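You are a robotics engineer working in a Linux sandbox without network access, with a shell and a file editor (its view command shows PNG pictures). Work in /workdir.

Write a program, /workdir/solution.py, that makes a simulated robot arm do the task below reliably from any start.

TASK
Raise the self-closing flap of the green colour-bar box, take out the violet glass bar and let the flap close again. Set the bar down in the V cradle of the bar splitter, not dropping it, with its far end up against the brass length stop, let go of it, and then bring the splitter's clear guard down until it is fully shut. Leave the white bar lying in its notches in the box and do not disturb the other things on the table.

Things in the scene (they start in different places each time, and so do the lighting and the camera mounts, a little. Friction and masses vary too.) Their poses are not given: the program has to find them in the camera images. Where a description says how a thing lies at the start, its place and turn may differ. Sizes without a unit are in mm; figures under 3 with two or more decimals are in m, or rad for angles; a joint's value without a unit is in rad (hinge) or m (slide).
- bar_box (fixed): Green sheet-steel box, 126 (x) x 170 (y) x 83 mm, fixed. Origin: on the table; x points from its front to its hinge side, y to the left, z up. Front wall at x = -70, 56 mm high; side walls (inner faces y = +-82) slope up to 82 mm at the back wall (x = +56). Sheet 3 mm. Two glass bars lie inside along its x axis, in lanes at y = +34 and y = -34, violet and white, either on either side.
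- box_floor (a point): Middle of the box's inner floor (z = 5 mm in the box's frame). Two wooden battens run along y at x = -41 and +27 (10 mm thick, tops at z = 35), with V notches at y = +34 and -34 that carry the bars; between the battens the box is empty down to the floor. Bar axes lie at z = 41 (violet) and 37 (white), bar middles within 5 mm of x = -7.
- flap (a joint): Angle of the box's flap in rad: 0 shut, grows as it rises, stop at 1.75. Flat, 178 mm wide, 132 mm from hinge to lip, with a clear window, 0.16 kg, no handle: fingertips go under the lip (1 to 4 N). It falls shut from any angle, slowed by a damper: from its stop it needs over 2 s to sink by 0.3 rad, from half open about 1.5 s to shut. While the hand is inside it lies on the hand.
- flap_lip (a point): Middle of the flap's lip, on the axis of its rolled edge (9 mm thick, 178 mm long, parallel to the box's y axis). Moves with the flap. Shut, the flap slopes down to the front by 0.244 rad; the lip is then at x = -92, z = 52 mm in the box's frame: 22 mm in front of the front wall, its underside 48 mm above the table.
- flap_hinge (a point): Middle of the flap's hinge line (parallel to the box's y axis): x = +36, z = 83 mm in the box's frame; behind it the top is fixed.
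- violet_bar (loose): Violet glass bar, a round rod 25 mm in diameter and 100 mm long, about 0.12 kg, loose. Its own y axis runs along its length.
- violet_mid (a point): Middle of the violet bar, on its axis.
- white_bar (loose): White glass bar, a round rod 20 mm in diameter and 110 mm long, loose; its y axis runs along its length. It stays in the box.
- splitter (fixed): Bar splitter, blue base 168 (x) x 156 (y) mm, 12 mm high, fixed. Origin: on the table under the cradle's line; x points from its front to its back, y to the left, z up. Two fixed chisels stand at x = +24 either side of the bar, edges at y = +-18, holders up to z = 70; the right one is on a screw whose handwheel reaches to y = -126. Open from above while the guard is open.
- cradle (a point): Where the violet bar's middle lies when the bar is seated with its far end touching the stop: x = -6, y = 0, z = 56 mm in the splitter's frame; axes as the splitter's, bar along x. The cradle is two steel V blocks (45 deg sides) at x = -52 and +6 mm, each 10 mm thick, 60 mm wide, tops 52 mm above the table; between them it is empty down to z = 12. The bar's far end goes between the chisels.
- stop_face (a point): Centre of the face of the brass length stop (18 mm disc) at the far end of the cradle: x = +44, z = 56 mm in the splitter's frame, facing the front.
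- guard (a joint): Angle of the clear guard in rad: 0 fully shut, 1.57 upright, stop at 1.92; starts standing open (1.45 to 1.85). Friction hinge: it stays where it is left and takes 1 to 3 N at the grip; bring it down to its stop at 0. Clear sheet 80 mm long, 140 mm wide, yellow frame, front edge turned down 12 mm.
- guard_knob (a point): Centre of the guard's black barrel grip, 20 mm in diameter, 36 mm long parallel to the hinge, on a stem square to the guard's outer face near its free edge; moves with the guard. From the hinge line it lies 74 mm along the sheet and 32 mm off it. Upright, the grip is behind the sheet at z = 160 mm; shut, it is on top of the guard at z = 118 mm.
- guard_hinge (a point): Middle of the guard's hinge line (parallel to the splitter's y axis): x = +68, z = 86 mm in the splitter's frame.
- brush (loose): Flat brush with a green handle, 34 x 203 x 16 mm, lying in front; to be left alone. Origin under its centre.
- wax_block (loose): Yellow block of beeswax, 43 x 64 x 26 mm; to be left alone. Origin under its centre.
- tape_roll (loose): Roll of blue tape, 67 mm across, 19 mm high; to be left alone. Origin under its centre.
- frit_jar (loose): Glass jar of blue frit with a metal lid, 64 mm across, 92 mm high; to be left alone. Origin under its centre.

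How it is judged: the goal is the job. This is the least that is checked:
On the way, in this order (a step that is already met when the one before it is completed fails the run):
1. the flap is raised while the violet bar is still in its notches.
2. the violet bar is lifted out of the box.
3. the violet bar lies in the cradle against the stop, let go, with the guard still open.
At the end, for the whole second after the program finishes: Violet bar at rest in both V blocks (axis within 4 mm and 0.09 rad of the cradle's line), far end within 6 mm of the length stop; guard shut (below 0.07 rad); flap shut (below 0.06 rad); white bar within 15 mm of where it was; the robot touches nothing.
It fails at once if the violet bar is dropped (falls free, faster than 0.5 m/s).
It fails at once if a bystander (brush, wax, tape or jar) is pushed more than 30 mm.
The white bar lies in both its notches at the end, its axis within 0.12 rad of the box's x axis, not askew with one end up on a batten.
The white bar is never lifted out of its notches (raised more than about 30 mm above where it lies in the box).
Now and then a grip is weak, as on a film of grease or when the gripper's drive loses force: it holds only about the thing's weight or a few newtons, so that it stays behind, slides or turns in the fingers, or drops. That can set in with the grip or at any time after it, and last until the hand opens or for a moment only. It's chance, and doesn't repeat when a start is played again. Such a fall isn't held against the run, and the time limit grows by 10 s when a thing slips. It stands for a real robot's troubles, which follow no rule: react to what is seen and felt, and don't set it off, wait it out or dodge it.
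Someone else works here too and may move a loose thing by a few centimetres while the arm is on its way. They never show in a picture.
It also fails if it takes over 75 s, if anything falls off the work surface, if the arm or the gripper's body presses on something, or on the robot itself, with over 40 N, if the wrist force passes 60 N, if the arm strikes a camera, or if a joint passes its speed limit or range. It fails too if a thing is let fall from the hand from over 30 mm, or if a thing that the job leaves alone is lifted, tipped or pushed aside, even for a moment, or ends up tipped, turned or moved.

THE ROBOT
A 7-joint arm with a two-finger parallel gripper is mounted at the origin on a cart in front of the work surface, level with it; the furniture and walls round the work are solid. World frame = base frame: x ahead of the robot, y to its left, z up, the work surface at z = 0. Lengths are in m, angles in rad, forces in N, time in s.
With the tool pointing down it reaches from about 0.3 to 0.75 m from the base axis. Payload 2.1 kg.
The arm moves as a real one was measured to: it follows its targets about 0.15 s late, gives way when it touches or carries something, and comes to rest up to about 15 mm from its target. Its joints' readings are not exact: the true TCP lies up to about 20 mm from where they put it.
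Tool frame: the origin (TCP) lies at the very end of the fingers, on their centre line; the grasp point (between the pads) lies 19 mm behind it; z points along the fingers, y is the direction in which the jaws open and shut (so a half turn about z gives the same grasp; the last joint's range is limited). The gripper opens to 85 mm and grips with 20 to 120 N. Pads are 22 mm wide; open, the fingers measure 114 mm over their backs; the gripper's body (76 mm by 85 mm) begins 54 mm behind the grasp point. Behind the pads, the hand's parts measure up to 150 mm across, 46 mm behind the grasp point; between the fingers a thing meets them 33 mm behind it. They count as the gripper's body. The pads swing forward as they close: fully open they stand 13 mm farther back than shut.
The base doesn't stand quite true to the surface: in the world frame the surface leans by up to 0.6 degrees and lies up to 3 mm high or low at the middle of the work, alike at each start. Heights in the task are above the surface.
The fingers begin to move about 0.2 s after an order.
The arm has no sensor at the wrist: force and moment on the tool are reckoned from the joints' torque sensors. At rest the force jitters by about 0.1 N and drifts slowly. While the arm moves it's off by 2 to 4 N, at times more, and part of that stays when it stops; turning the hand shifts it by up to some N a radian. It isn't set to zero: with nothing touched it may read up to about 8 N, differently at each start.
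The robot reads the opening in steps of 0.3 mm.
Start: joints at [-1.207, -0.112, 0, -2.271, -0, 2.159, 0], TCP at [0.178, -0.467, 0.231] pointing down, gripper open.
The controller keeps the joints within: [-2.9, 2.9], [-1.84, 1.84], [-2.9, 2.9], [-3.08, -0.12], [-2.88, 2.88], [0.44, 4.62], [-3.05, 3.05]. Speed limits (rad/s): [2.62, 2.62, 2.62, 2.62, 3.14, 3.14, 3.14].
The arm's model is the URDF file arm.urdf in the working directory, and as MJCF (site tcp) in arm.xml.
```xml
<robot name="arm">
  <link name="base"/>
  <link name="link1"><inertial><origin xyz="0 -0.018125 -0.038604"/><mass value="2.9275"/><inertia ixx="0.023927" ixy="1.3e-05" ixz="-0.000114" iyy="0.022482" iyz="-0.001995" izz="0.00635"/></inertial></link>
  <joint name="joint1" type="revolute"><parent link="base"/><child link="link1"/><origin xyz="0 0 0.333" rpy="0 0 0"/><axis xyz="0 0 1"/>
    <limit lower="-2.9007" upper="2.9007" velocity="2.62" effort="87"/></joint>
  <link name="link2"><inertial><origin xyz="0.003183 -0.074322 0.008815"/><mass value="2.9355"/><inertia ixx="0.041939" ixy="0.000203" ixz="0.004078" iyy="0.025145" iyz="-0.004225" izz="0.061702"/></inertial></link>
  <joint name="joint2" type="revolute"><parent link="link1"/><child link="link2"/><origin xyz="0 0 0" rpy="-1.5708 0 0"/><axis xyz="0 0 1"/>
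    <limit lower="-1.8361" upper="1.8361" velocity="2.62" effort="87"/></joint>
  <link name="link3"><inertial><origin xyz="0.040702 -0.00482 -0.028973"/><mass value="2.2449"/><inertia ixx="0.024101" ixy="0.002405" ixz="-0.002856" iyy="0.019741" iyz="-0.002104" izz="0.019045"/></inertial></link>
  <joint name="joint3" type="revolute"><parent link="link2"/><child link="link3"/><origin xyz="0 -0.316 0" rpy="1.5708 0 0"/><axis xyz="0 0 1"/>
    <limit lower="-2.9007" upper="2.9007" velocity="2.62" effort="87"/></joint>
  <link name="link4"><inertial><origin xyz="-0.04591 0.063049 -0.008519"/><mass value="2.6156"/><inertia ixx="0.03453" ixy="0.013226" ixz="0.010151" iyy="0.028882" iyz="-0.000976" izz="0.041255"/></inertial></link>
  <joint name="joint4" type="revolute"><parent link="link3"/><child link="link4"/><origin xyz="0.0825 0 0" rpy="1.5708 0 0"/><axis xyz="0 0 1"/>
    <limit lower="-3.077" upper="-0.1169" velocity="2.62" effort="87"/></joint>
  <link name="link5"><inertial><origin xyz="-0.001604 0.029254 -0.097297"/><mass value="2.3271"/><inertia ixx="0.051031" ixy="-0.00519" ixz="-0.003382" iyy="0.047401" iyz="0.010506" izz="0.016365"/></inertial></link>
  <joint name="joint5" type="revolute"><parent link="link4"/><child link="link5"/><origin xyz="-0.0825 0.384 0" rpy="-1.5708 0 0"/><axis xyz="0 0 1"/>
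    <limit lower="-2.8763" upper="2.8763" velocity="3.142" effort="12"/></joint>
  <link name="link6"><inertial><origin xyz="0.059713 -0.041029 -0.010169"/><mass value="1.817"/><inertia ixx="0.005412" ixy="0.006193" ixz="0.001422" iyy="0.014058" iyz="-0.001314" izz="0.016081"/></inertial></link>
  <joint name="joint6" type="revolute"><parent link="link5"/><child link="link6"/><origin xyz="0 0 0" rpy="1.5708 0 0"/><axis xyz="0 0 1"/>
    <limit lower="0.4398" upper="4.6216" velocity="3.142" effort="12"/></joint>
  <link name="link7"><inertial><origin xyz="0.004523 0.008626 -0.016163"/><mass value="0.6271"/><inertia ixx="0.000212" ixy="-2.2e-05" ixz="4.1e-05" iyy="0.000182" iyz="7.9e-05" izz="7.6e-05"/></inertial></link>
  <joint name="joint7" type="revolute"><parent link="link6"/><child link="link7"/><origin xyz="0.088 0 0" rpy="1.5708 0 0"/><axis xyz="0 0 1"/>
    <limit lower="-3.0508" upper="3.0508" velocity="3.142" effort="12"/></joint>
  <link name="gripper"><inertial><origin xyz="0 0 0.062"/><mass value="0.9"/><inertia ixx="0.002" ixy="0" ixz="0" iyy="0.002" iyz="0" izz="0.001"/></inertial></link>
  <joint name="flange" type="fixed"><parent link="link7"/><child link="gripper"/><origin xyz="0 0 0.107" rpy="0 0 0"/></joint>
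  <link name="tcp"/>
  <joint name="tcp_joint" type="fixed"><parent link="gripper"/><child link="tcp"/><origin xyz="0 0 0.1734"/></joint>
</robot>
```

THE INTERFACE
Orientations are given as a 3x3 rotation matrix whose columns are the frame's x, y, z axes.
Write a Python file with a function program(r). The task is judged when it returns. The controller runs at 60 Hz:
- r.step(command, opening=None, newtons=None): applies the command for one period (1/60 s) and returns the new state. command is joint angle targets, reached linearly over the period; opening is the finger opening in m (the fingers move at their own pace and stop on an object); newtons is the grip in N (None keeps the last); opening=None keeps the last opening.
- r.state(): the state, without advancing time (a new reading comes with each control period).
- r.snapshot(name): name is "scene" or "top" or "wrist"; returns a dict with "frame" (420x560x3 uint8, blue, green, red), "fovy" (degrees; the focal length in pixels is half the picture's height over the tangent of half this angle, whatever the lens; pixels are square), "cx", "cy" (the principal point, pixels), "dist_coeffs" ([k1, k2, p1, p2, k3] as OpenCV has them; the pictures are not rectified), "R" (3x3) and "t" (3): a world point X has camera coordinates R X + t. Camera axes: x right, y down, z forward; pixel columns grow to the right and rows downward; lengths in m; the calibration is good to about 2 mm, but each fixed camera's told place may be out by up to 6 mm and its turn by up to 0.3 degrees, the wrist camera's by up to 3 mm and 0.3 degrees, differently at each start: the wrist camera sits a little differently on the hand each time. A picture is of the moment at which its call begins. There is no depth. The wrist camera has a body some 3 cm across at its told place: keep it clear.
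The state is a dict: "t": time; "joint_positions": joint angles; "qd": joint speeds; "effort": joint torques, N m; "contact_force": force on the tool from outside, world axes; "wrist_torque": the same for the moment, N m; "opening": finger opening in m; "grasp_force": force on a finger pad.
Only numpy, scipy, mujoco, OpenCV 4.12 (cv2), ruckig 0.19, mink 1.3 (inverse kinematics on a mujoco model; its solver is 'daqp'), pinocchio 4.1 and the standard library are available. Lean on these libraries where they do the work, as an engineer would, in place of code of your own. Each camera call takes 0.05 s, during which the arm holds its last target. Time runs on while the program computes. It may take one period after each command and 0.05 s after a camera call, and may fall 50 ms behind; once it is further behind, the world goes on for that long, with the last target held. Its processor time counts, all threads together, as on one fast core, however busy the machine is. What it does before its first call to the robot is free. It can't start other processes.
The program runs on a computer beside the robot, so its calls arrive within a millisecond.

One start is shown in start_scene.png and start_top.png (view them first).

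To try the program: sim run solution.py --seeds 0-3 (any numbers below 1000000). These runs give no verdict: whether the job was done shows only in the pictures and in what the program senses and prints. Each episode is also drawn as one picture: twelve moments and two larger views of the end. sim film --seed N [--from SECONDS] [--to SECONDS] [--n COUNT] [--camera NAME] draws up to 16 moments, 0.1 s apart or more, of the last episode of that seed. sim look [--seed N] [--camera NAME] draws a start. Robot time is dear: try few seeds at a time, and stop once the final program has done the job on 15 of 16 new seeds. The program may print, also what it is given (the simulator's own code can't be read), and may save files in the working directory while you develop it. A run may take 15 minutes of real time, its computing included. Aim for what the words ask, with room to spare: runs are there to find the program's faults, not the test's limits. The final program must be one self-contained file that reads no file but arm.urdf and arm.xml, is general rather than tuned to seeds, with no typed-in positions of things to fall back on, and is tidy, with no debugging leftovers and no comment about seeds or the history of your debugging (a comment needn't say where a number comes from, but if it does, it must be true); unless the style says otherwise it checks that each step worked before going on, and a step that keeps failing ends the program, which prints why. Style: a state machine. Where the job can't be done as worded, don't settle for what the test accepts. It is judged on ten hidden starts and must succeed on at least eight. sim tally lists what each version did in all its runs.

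```bash
cd /workdir; ls -la; cat arm.xml; sim --help; nproc
```

View /workdir/start_scene.png

View /workdir/start_top.png

```text
total 732
drwxr-xr-x  3 agent agent   4096 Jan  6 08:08 .
drwxr-xr-x 23 root  root    4096 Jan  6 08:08 ..
-rw-r--r--  1 agent agent   3548 Jan  1  1970 arm.urdf
-rw-r--r--  1 agent agent   2521 Jan  1  1970 arm.xml
drwxr-xr-x  2 agent agent   4096 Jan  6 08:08 pics
-rw-r--r--  1 agent agent 317284 Jan  1  1970 start_scene.png
-rw-r--r--  1 agent agent 405943 Jan  1  1970 start_top.png
<mujoco model="arm">
  <compiler angle="radian" eulerseq="XYZ"/>
  <worldbody>
    <body name="link1" pos="0 0 0.333" euler="0 0 0">
      <joint name="joint1" axis="0 0 1" range="-2.9007 2.9007" armature="0.135"/>
      <inertial pos="0 -0.018125 -0.038604" mass="2.9275" fullinertia="0.023927 0.022482 0.00635 1.3e-05 -0.000114 -0.001995"/>
      <body name="link2" pos="0 0 0" euler="-1.5708 0 0">
        <joint name="joint2" axis="0 0 1" range="-1.8361 1.8361" armature="0.271"/>
        <inertial pos="0.003183 -0.074322 0.008815" mass="2.9355" fullinertia="0.041939 0.025145 0.061702 0.000203 0.004078 -0.004225"/>
        <body name="link3" pos="0 -0.316 0" euler="1.5708 0 0">
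          <joint name="joint3" axis="0 0 1" range="-2.9007 2.9007" armature="0.0984"/>
          <inertial pos="0.040702 -0.00482 -0.028973" mass="2.2449" fullinertia="0.024101 0.019741 0.019045 0.002405 -0.002856 -0.002104"/>
          <body name="link4" pos="0.0825 0 0" euler="1.5708 0 0">
            <joint name="joint4" axis="0 0 1" range="-3.077 -0.1169" armature="0.0771"/>
            <inertial pos="-0.04591 0.063049 -0.008519" mass="2.6156" fullinertia="0.03453 0.028882 0.041255 0.013226 0.010151 -0.000976"/>
            <body name="link5" pos="-0.0825 0.384 0" euler="-1.5708 0 0">
              <joint name="joint5" axis="0 0 1" range="-2.8763 2.8763" armature="0.0378"/>
              <inertial pos="-0.001604 0.029254 -0.097297" mass="2.3271" fullinertia="0.051031 0.047401 0.016365 -0.00519 -0.003382 0.010506"/>
              <body name="link6" pos="0 0 0" euler="1.5708 0 0">
                <joint name="joint6" axis="0 0 1" range="0.4398 4.6216" armature="0.0402"/>
                <inertial pos="0.059713 -0.041029 -0.010169" mass="1.817" fullinertia="0.005412 0.014058 0.016081 0.006193 0.001422 -0.001314"/>
                <body name="link7" pos="0.088 0 0" euler="1.5708 0 0">
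                  <joint name="joint7" axis="0 0 1" range="-3.0508 3.0508" armature="0.0228"/>
                  <inertial pos="0.004523 0.008626 -0.016163" mass="0.6271" fullinertia="0.000212 0.000182 7.6e-05 -2.2e-05 4.1e-05 7.9e-05"/>
                  <body name="gripper" pos="0 0 0.107" euler="0 0 0">
                    <inertial pos="0 0 0.062" mass="0.9" diaginertia="0.002 0.002 0.001"/>
                    <site name="tcp" pos="0 0 0.1734"/>
                  </body>
                </body>
              </body>
            </body>
          </body>
        </body>
      </body>
    </body>
  </worldbody>
</mujoco>usage: sim [-h] {run,look,film,tally} ...

positional arguments:
  {run,look,film,tally}

options:
  -h, --help            show this help message and exit
4
```

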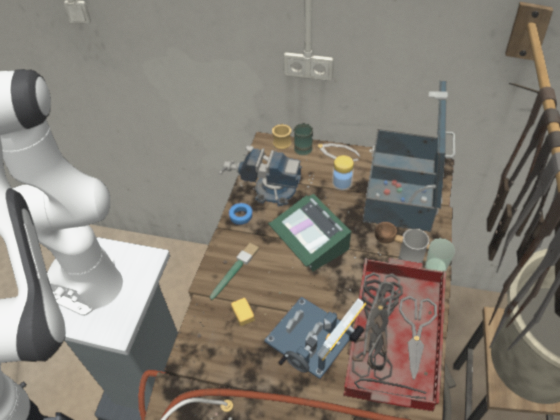

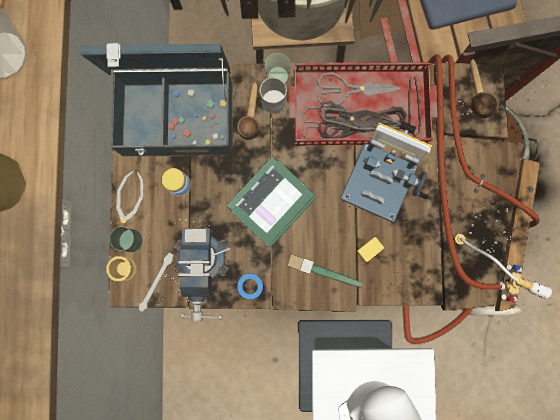

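```bash
cd /workdir; for c in run look film tally; do sim $c --help; done; ls pics; python3 -c "import matplotlib; print(matplotlib.__version__)"; python3 -V; for s in 1 2; do sim look --seed $s; done; sim look --seed 1 --camera wrist
```

```text
usage: sim run [-h] [--seeds SEEDS] [--film] program

positional arguments:
  program

options:
  -h, --help     show this help message and exit
  --seeds SEEDS
  --film
usage: sim look [-h] [--seed SEED] [--camera CAMERA]

options:
  -h, --help       show this help message and exit
  --seed SEED
  --camera CAMERA
usage: sim film [-h] [--seed SEED] [--from START] [--to STOP] [--n N]
                [--camera CAMERA]

options:
  -h, --help       show this help message and exit
  --seed SEED
  --from START
  --to STOP
  --n N
  --camera CAMERA
usage: sim tally [-h] [program]

positional arguments:
  program

options:
  -h, --help  show this help message and exit
Python 3.13.15
picture: /workdir/pics/look_1.png
picture: /workdir/pics/look_2.png
picture: /workdir/pics/look_3.png
Traceback (most recent call last):
  File "<string>", line 1, in <module>
    import matplotlib; print(matplotlib.__version__)
    ^^^^^^^^^^^^^^^^^
ModuleNotFoundError: No module named 'matplotlib'
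```

View /workdir/pics/look_1.png

View /workdir/pics/look_2.png

View /workdir/pics/look_3.png

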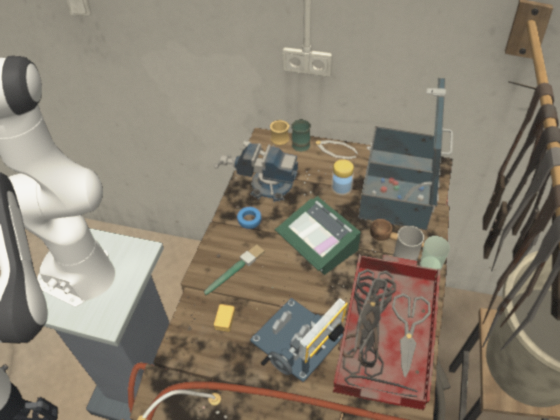

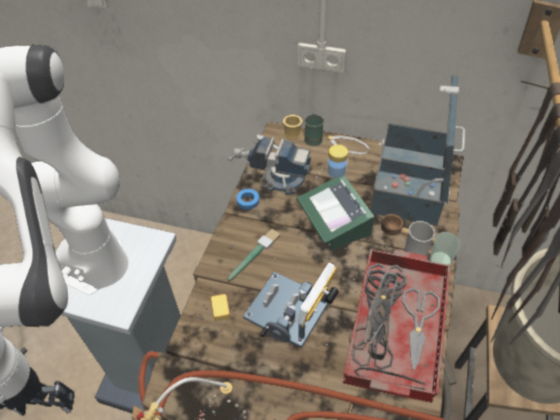

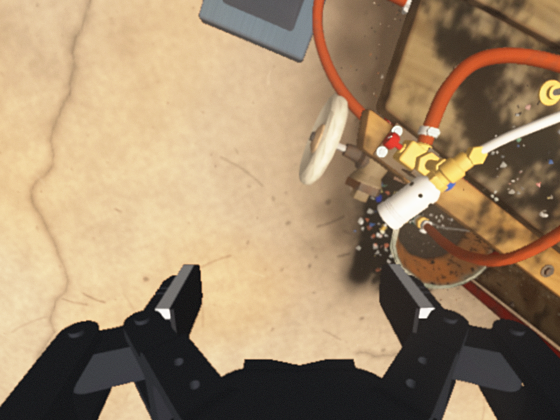

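```bash
cd /workdir; mkdir -p data; cat > probe0.py <<'E'
import numpy as np, pickle, time, os
def program(r):
    s=r.state()
    d={n:r.snapshot(n) for n in ("top","scene","wrist")}
    d['state']=s
    k=len([f for f in os.listdir('data') if f.startswith('start')])
    pickle.dump(d,open(f'data/start_{time.time():.3f}.pkl','wb'))
    for n in ("top","scene","wrist"):
        c=d[n]; print(n,c['fovy'],c['cx'],c['cy'],c['dist_coeffs'],np.round(-np.array(c['R']).T@c['t'],4)); print(np.round(c['R'],3))
    print(s)
E
time sim run probe0.py --seeds 0-7 | head -80; ls data pics
```

```text
seed 0: ran (1.45 s)
  peaks (forces smoothed over 0.04 s; joint_speed as a share of its limit): {'wrist_N': 0.08, 'joint_speed': 0.0}
  printed:
    top 42.91648362644394 281.28209669365134 215.56183484233352 [-0.04083808  0.          0.          0.          0.        ] [0.3759 0.2412 1.4281]
    [[ 0.003 -1.     0.003]
     [-0.995 -0.003 -0.102]
     [ 0.102 -0.002 -0.995]]
    scene 43.69925488005799 295.7514386379834 218.75418321548162 [-0.16424624  0.          0.          0.          0.        ] [ 0.7144 -0.644   1.145 ]
    [[ 0.972  0.233 -0.027]
     [ 0.159 -0.739 -0.655]
     [-0.173  0.633 -0.755]]
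    wrist 69.0065397597543 279.3210857613813 207.9712317065981 [-0.03816445  0.          0.          0.          0.        ] [ 0.1457 -0.4014  0.3732]
    [[ 0.934  0.356  0.   ]
     [ 0.341 -0.894  0.291]
     [ 0.104 -0.272 -0.957]]
    {'t': 0.0, 'joint_positions': array([-1.20700243e+00, -1.08118624e-01,  4.39670798e-06, -2.27014607e+00,
           -1.92165592e-07,  2.15930576e+00,  4.32490174e-06]), 'qd': array([-2.12678521e-03, -1.05383732e-03, -1.70310160e-03, -5.97922297e-05,
            1.01391249e-03,  3.68782786e-03, -5.61312779e-04]), 'effort': array([ -1.30914726, -29.72619081,  -1.38619054,  25.73788987,
             0.38039988,   3.27807321,   0.05593185]), 'contact_force': array([ 2.06215927,  2.49398092, -4.08367806]), 'wrist_torque': array([ 0.37944713, -0.15196188,  0.09742378]), 'grasp_force': 0.0, 'opening': 0.08544900000000001}
seed 1: ran (1.45 s)
  peaks (forces smoothed over 0.04 s; joint_speed as a share of its limit): {'wrist_N': 0.08, 'joint_speed': 0.0}
  printed:
    top 42.91648362644394 281.28209669365134 215.56183484233352 [-0.04083808  0.          0.          0.          0.        ] [0.3757 0.2305 1.4236]
    [[-0.019 -1.     0.006]
     [-0.997  0.019 -0.077]
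     [ 0.077 -0.007 -0.997]]
    scene 43.69925488005799 295.7514386379834 218.75418321548162 [-0.16424624  0.          0.          0.          0.        ] [ 0.7306 -0.6256  1.1475]
    [[ 0.974  0.227 -0.007]
     [ 0.168 -0.741 -0.651]
     [-0.153  0.632 -0.759]]
    wrist 69.0065397597543 279.3210857613813 207.9712317065981 [-0.03816445  0.          0.          0.          0.        ] [ 0.1457 -0.4014  0.3732]
    [[ 0.934  0.356  0.   ]
     [ 0.341 -0.894  0.291]
     [ 0.104 -0.272 -0.957]]
    {'t': 0.0, 'joint_positions': array([-1.20699970e+00, -1.08116122e-01,  5.89599939e-07, -2.27014879e+00,
            5.79001646e-07,  2.15931298e+00, -1.07097321e-06]), 'qd': array([-1.82715923e-03, -2.92894617e-04,  2.20610122e-03,  1.71278036e-03,
            1.27111345e-03,  2.13253511e-03,  2.57091266e-05]), 'effort': array([  0.85302934, -28.24681388,   0.76486468,  22.8668673 ,
             0.71576055,   2.19496197,  -0.07182684]), 'contact_force': array([-0.03458803, -3.42531048, -1.0813003 ]), 'wrist_torque': array([-0.00533339,  0.00053986, -0.02373904]), 'grasp_force': 0.0, 'opening': 0.08544900000000001}
seed 2: ran (1.45 s)
  peaks (forces smoothed over 0.04 s; joint_speed as a share of its limit): {'wrist_N': 0.08, 'joint_speed': 0.0}
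  printed:
    top 42.91648362644394 281.28209669365134 215.56183484233352 [-0.04083808  0.          0.          0.          0.        ] [0.3622 0.223  1.4526]
    [[-0.029 -1.    -0.005]
     [-0.995  0.03  -0.098]
     [ 0.098  0.002 -0.995]]
    scene 43.69925488005799 295.7514386379834 218.75418321548162 [-0.16424624  0.          0.          0.          0.        ] [ 0.7098 -0.6442  1.1536]
    [[ 0.969  0.247 -0.001]
     [ 0.188 -0.739 -0.647]
     [-0.161  0.627 -0.762]]
    wrist 69.0065397597543 279.3210857613813 207.9712317065981 [-0.03816445  0.          0.          0.          0.        ] [ 0.1457 -0.4014  0.3732]
    [[ 0.934  0.356  0.   ]
     [ 0.341 -0.894  0.291]
     [ 0.104 -0.272 -0.957]]
    {'t': 0.0, 'joint_positions': array([-1.20699602e+00, -1.08116029e-01,  2.34537035e-06, -2.27014632e+00,
           -2.39107960e-06,  2.15931517e+00,  7.48351295e-07]), 'qd': array([ 0.00119947,  0.00052462,  0.00122175, -0.00155356,  0.00101817,
            0.00108705, -0.00060766]), 'effort': array([ 3.28234158e-01, -2.94011384e+01,  2.63478974e-01,  2.47968864e+01,
            4.44876063e-01,  2.73114585e+00, -2.08799713e-02]), 'contact_force': array([-0.16732008, -0.44383971, -3.78333005]), 'wrist_torque': array([ 0.10107625, -0.2822354 ,  0.0267718 ]), 'grasp_force': 0.0, 'opening': 0.08544900000000001}
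seed 3: ran (1.45 s)
  peaks (forces smoothed over 0.04 s; joint_speed as a share of its limit): {'wrist_N': 0.08, 'joint_speed': 0.0}
  printed:
    top 42.91648362644394 281.28209669365134 215.56183484233352 [-0.04083808  0.          0.          0.          0.        ] [0.3774 0.2226 1.4474]
    [[-0.012 -1.    -0.003]
     [-0.996  0.013 -0.085]
     [ 0.085  0.002 -0.996]]
    scene 43.69925488005799 295.7514386379834 218.75418321548162 [-0.16424624  0.          0.          0.          0.        ] [ 0.7194 -0.6326  1.1578]
    [[ 0.965  0.263  0.009]
     [ 0.205 -0.728 -0.654]
     [-0.166  0.633 -0.756]]
    wrist 69.0065397597543 279.3210857613813 207.9712317065981 [-0.03816445  0.          0.          0.          0.        ] [ 0.1457 -0.4014  0.3732]
    [[ 0.934  0.356  0.   ]
     [ 0.341 -0.894  0.291]
     [ 0.104 -0.272 -0.957]]
    {'t': 0.0, 'joint_positions': array([-1.20699867e+00, -1.08116520e-01, -3.81251784e-07, -2.27014663e+00,
            4.25317664e-06,  2.15931154e+00,  1.60917094e-06]), 'qd': array([ 1.29933001e-04,  9.29015090e-04, -4.10524149e-04, -1.07649673e-03,
            2.54822515e-05, -6.69468650e-04, -8.74866334e-04]), 'effort': array([-6.79564991e-01, -2.66813254e+01, -7.77991584e-01,  2.24788101e+01,
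            5.56675164e-01,  2.27894164e+00,  1.78392064e-02]), 'contact_force': array([1.49571207, 0.68947726, 1.49812939]), 'wrist_torque': array([-0.01493067, -0.111087  ,  0.05752669]), 'grasp_force': 0.0, 'opening': 0.08544900000000001}
seed 4: ran (1.45 s)
  peaks (forces smoothed over 0.04 s; joint_speed as a share of its limit): {'wrist_N': 0.08, 'joint_speed': 0.0}
  printed:
    top 42.91648362644394 281.28209669365134 215.56183484233352 [-0.04083808  0.          0.          0.          0.        ] [0.3775 0.2297 1.4201]
data:
start_1799222951.788.pkl
start_1799222951.924.pkl
start_1799222953.479.pkl
start_1799222953.644.pkl
start_1799222961.078.pkl
start_1799222961.227.pkl
start_1799222962.947.pkl
start_1799222963.015.pkl

pics:
look_1.png
look_2.png
look_3.png

real	0m19.063s
user	0m0.047s
sys	0m0.013s
```

```bash
cd /workdir; cat > v0.py <<'E'
import pickle,glob,cv2,numpy as np
fs=sorted(glob.glob('data/start_*.pkl'))
D=[pickle.load(open(f,'rb')) for f in fs]
def proj(c,X):
    f=210/np.tan(np.radians(c['fovy'])/2);K=np.array([[f,0,c['cx']],[0,f,c['cy']],[0,0,1]])
    return cv2.projectPoints(X.reshape(-1,3),cv2.Rodrigues(np.array(c['R']))[0],np.array(c['t']),K,np.array(c['dist_coeffs']))[0].reshape(-1,2)
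T=[]
for d in D:
    xs,ys=np.meshgrid(np.arange(.85,.25,-.00125),np.arange(.55,-.35,-.00125),indexing='ij')
    X=np.stack([xs,ys,0*xs+.03],-1)
    uv=proj(d['top'],X).reshape(*xs.shape,2).astype('f4')
    T.append(cv2.remap(d['top']['frame'],uv[...,0],uv[...,1],cv2.INTER_CUBIC))
cv2.imwrite('pics/a.png',np.vstack([np.hstack(T[i:i+2]) for i in range(0,8,2)]))
import mujoco
m=mujoco.MjModel.from_xml_path('arm.xml');dd=mujoco.MjData(m)
for d in D[:3]:
    dd.qpos[:]=d['state']['joint_positions'];mujoco.mj_kinematics(m,dd)
    R=dd.site_xmat[0].reshape(3,3);p=dd.site_xpos[0];c=d['wrist']
    print(p,R.T@(-c['R'].T@c['t']-p),'\n',R.T@c['R'].T,'\n',R)
E
python3 v0.py
```

View /workdir/pics/a.png

```text
[ 0.17790453 -0.46723675  0.22987894] [-0.07339082  0.00670239 -0.14313339] 
 [[-3.19437149e-04  9.55840271e-01  2.93886500e-01]
 [-9.99999932e-01 -2.50474309e-04 -2.72294564e-04]
 [-1.86659092e-04 -2.93886566e-01  9.55840285e-01]] 
 [[ 3.55830529e-01 -9.34550004e-01 -9.61396113e-04]
 [-9.34546554e-01 -3.55831828e-01  2.53922174e-03]
 [-2.71512502e-03 -5.06318958e-06 -9.99996314e-01]]
[ 0.17790194 -0.46723596  0.22987768] [-0.07338714  0.00670725 -0.14313428] 
 [[-3.24686905e-04  9.55838930e-01  2.93890856e-01]
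 [-9.99999930e-01 -2.56277459e-04 -2.71280676e-04]
 [-1.83983029e-04 -2.93890924e-01  9.55838946e-01]] 
 [[ 3.55825620e-01 -9.34551874e-01 -9.60518936e-04]
 [-9.34548411e-01 -3.55826916e-01  2.54443442e-03]
 [-2.71968445e-03 -7.72351094e-06 -9.99996302e-01]]
[ 0.17790204 -0.46723527  0.22987953] [-0.07338703  0.00670943 -0.14313435] 
 [[-3.28601201e-04  9.55838340e-01  2.93892768e-01]
 [-9.99999929e-01 -2.59708450e-04 -2.73439475e-04]
 [-1.85037499e-04 -2.93892837e-01  9.55838358e-01]] 
 [[ 3.55821960e-01 -9.34553266e-01 -9.62217226e-04]
 [-9.34549798e-01 -3.55823261e-01  2.54592959e-03]
 [-2.72168608e-03 -6.65774208e-06 -9.99996296e-01]]
```

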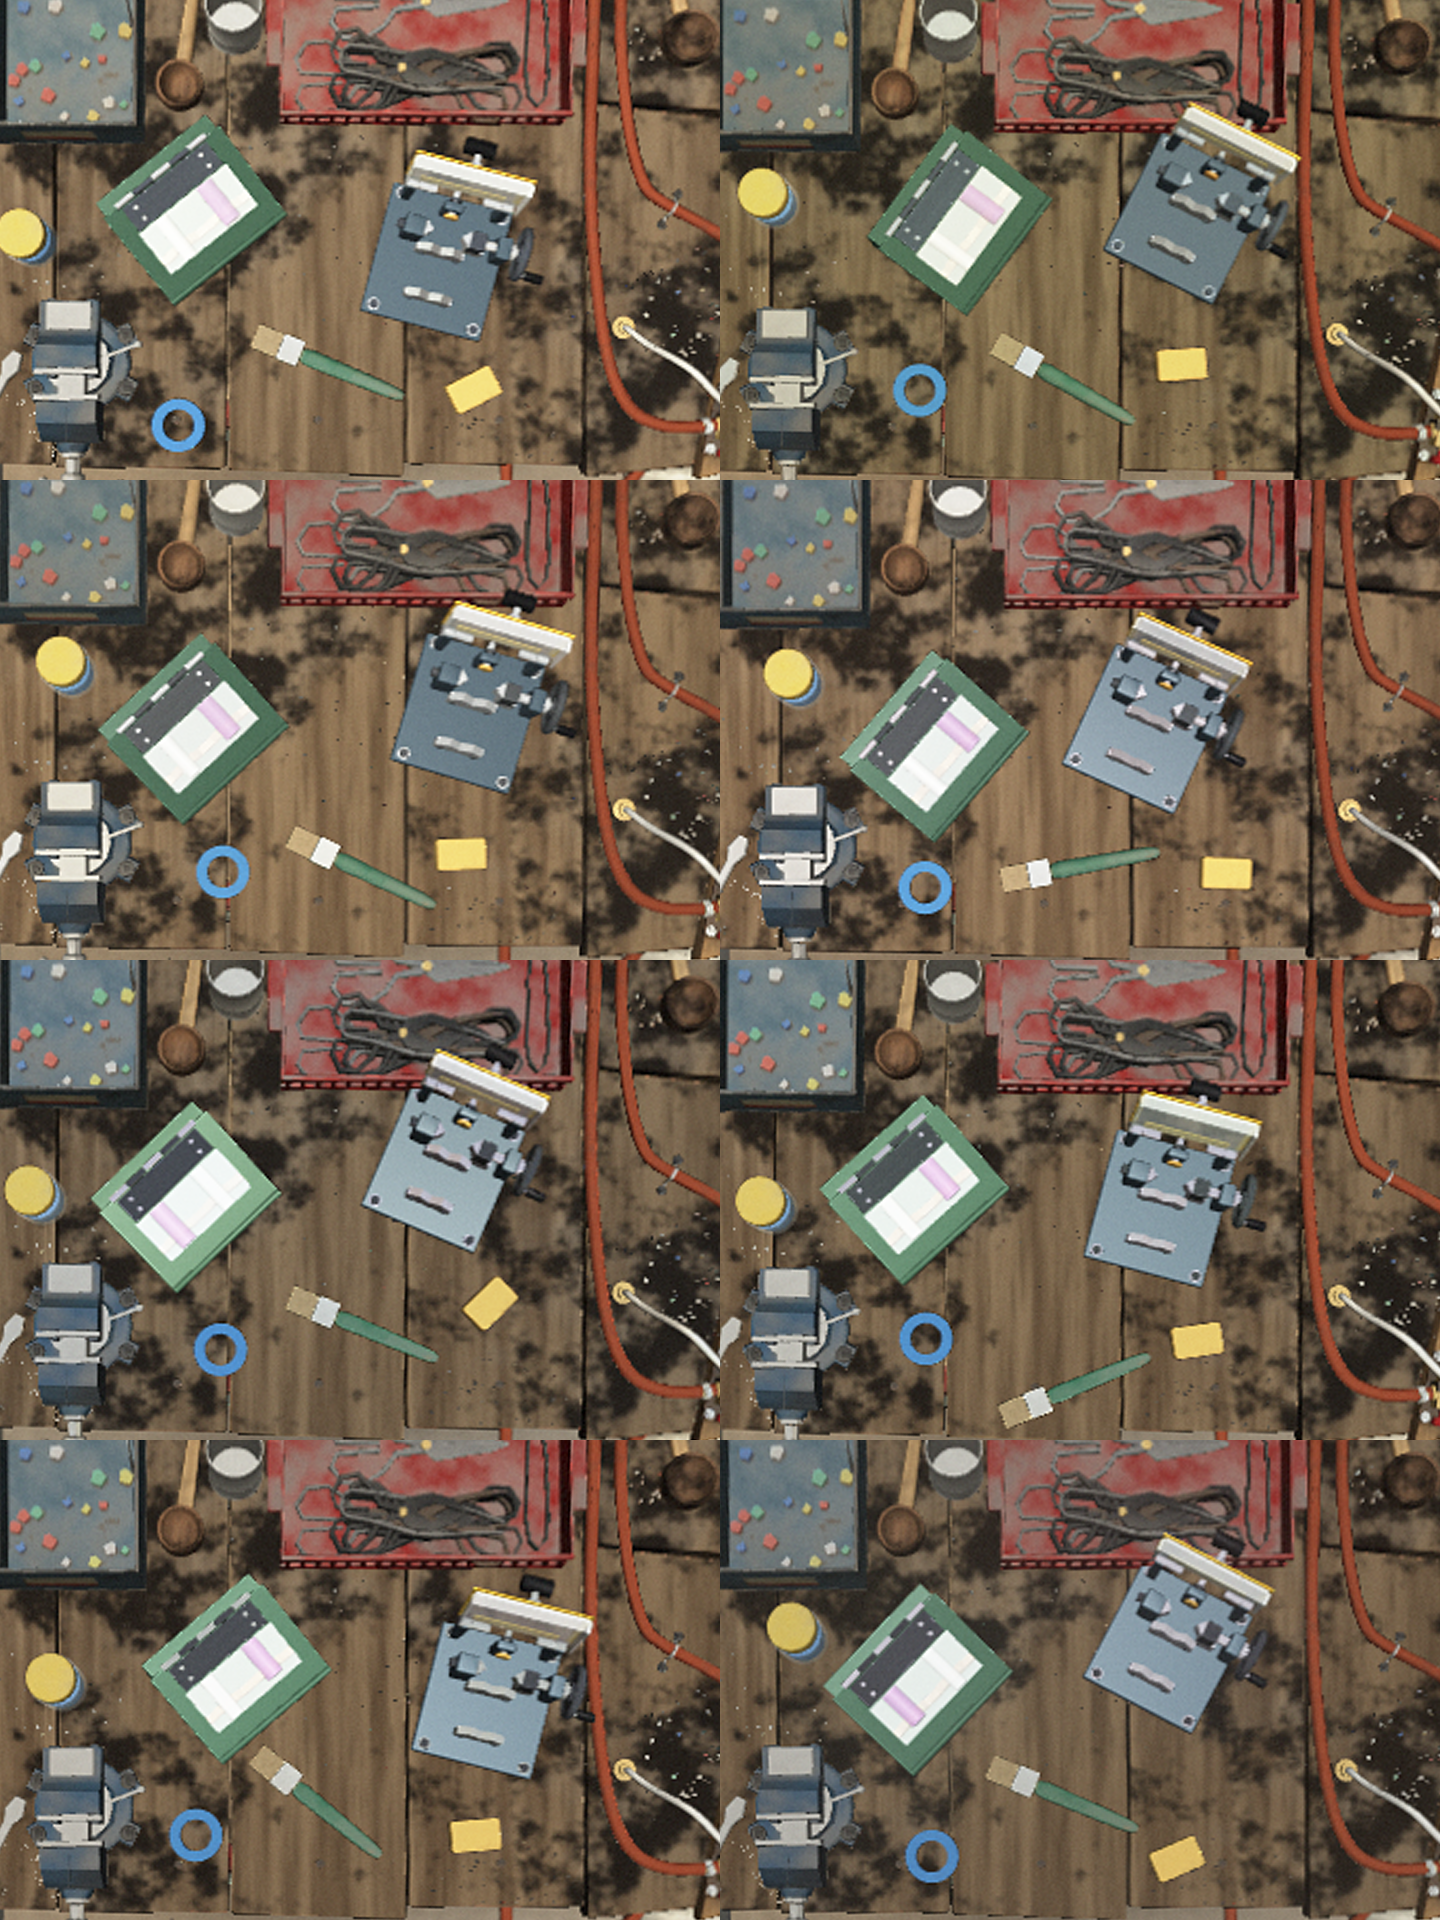

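```bash
cd /workdir; cat > v1.py <<'E'
import cv2,numpy as np
a=cv2.imread('pics/a.png')
h=cv2.cvtColor(cv2.GaussianBlur(a,(0,0),1.5),cv2.COLOR_BGR2HSV)
for name,pts in dict(green=[(250,230),(1010,220),(240,760),(990,760),(240,1220),(960,1230),(290,1690),(980,1700)],blue=[(400,270),(1140,230),(420,730),(1100,730),(400,1170),(1120,1220),(440,1720),(1120,1650)],viol=[(220,202),(985,205),(220,718),(958,733),(172,1228),(940,1180),(262,1660),(903,1705)],toolbox=[(40,100),(40,1050),(70,1400)],table=[(320,250),(1040,290),(330,1200)]).items():
    print(name,[(tuple(int(v) for v in h[y,x]),tuple(int(v) for v in a[y,x])) for x,y in pts])
E
python3 v1.py
```

```text
green [((70, 74, 114), (94, 114, 82)), ((65, 76, 111), (85, 109, 79)), ((70, 73, 109), (90, 111, 80)), ((70, 66, 124), (103, 124, 94)), ((65, 60, 169), (139, 174, 134)), ((69, 76, 127), (115, 146, 103)), ((70, 75, 142), (114, 142, 100)), ((72, 66, 119), (101, 121, 89))]
blue [((100, 55, 135), (133, 122, 104)), ((97, 41, 130), (130, 124, 109)), ((102, 53, 136), (134, 123, 107)), ((101, 42, 176), (178, 166, 149)), ((97, 38, 183), (184, 178, 157)), ((100, 48, 171), (171, 160, 139)), ((101, 47, 180), (180, 167, 146)), ((101, 47, 173), (173, 161, 141))]
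viol [((153, 21, 242), (241, 225, 243)), ((158, 27, 236), (231, 215, 238)), ((151, 25, 238), (238, 214, 238)), ((149, 27, 239), (240, 215, 239)), ((150, 19, 245), (245, 228, 244)), ((149, 26, 244), (245, 222, 244)), ((150, 24, 244), (245, 223, 245)), ((147, 29, 239), (241, 216, 239))]
toolbox [((12, 51, 146), (114, 127, 139)), ((94, 16, 130), (131, 131, 124)), ((96, 40, 63), (65, 63, 54))]
table [((16, 103, 126), (75, 101, 125)), ((18, 103, 121), (74, 102, 121)), ((17, 94, 122), (75, 100, 120))]
```

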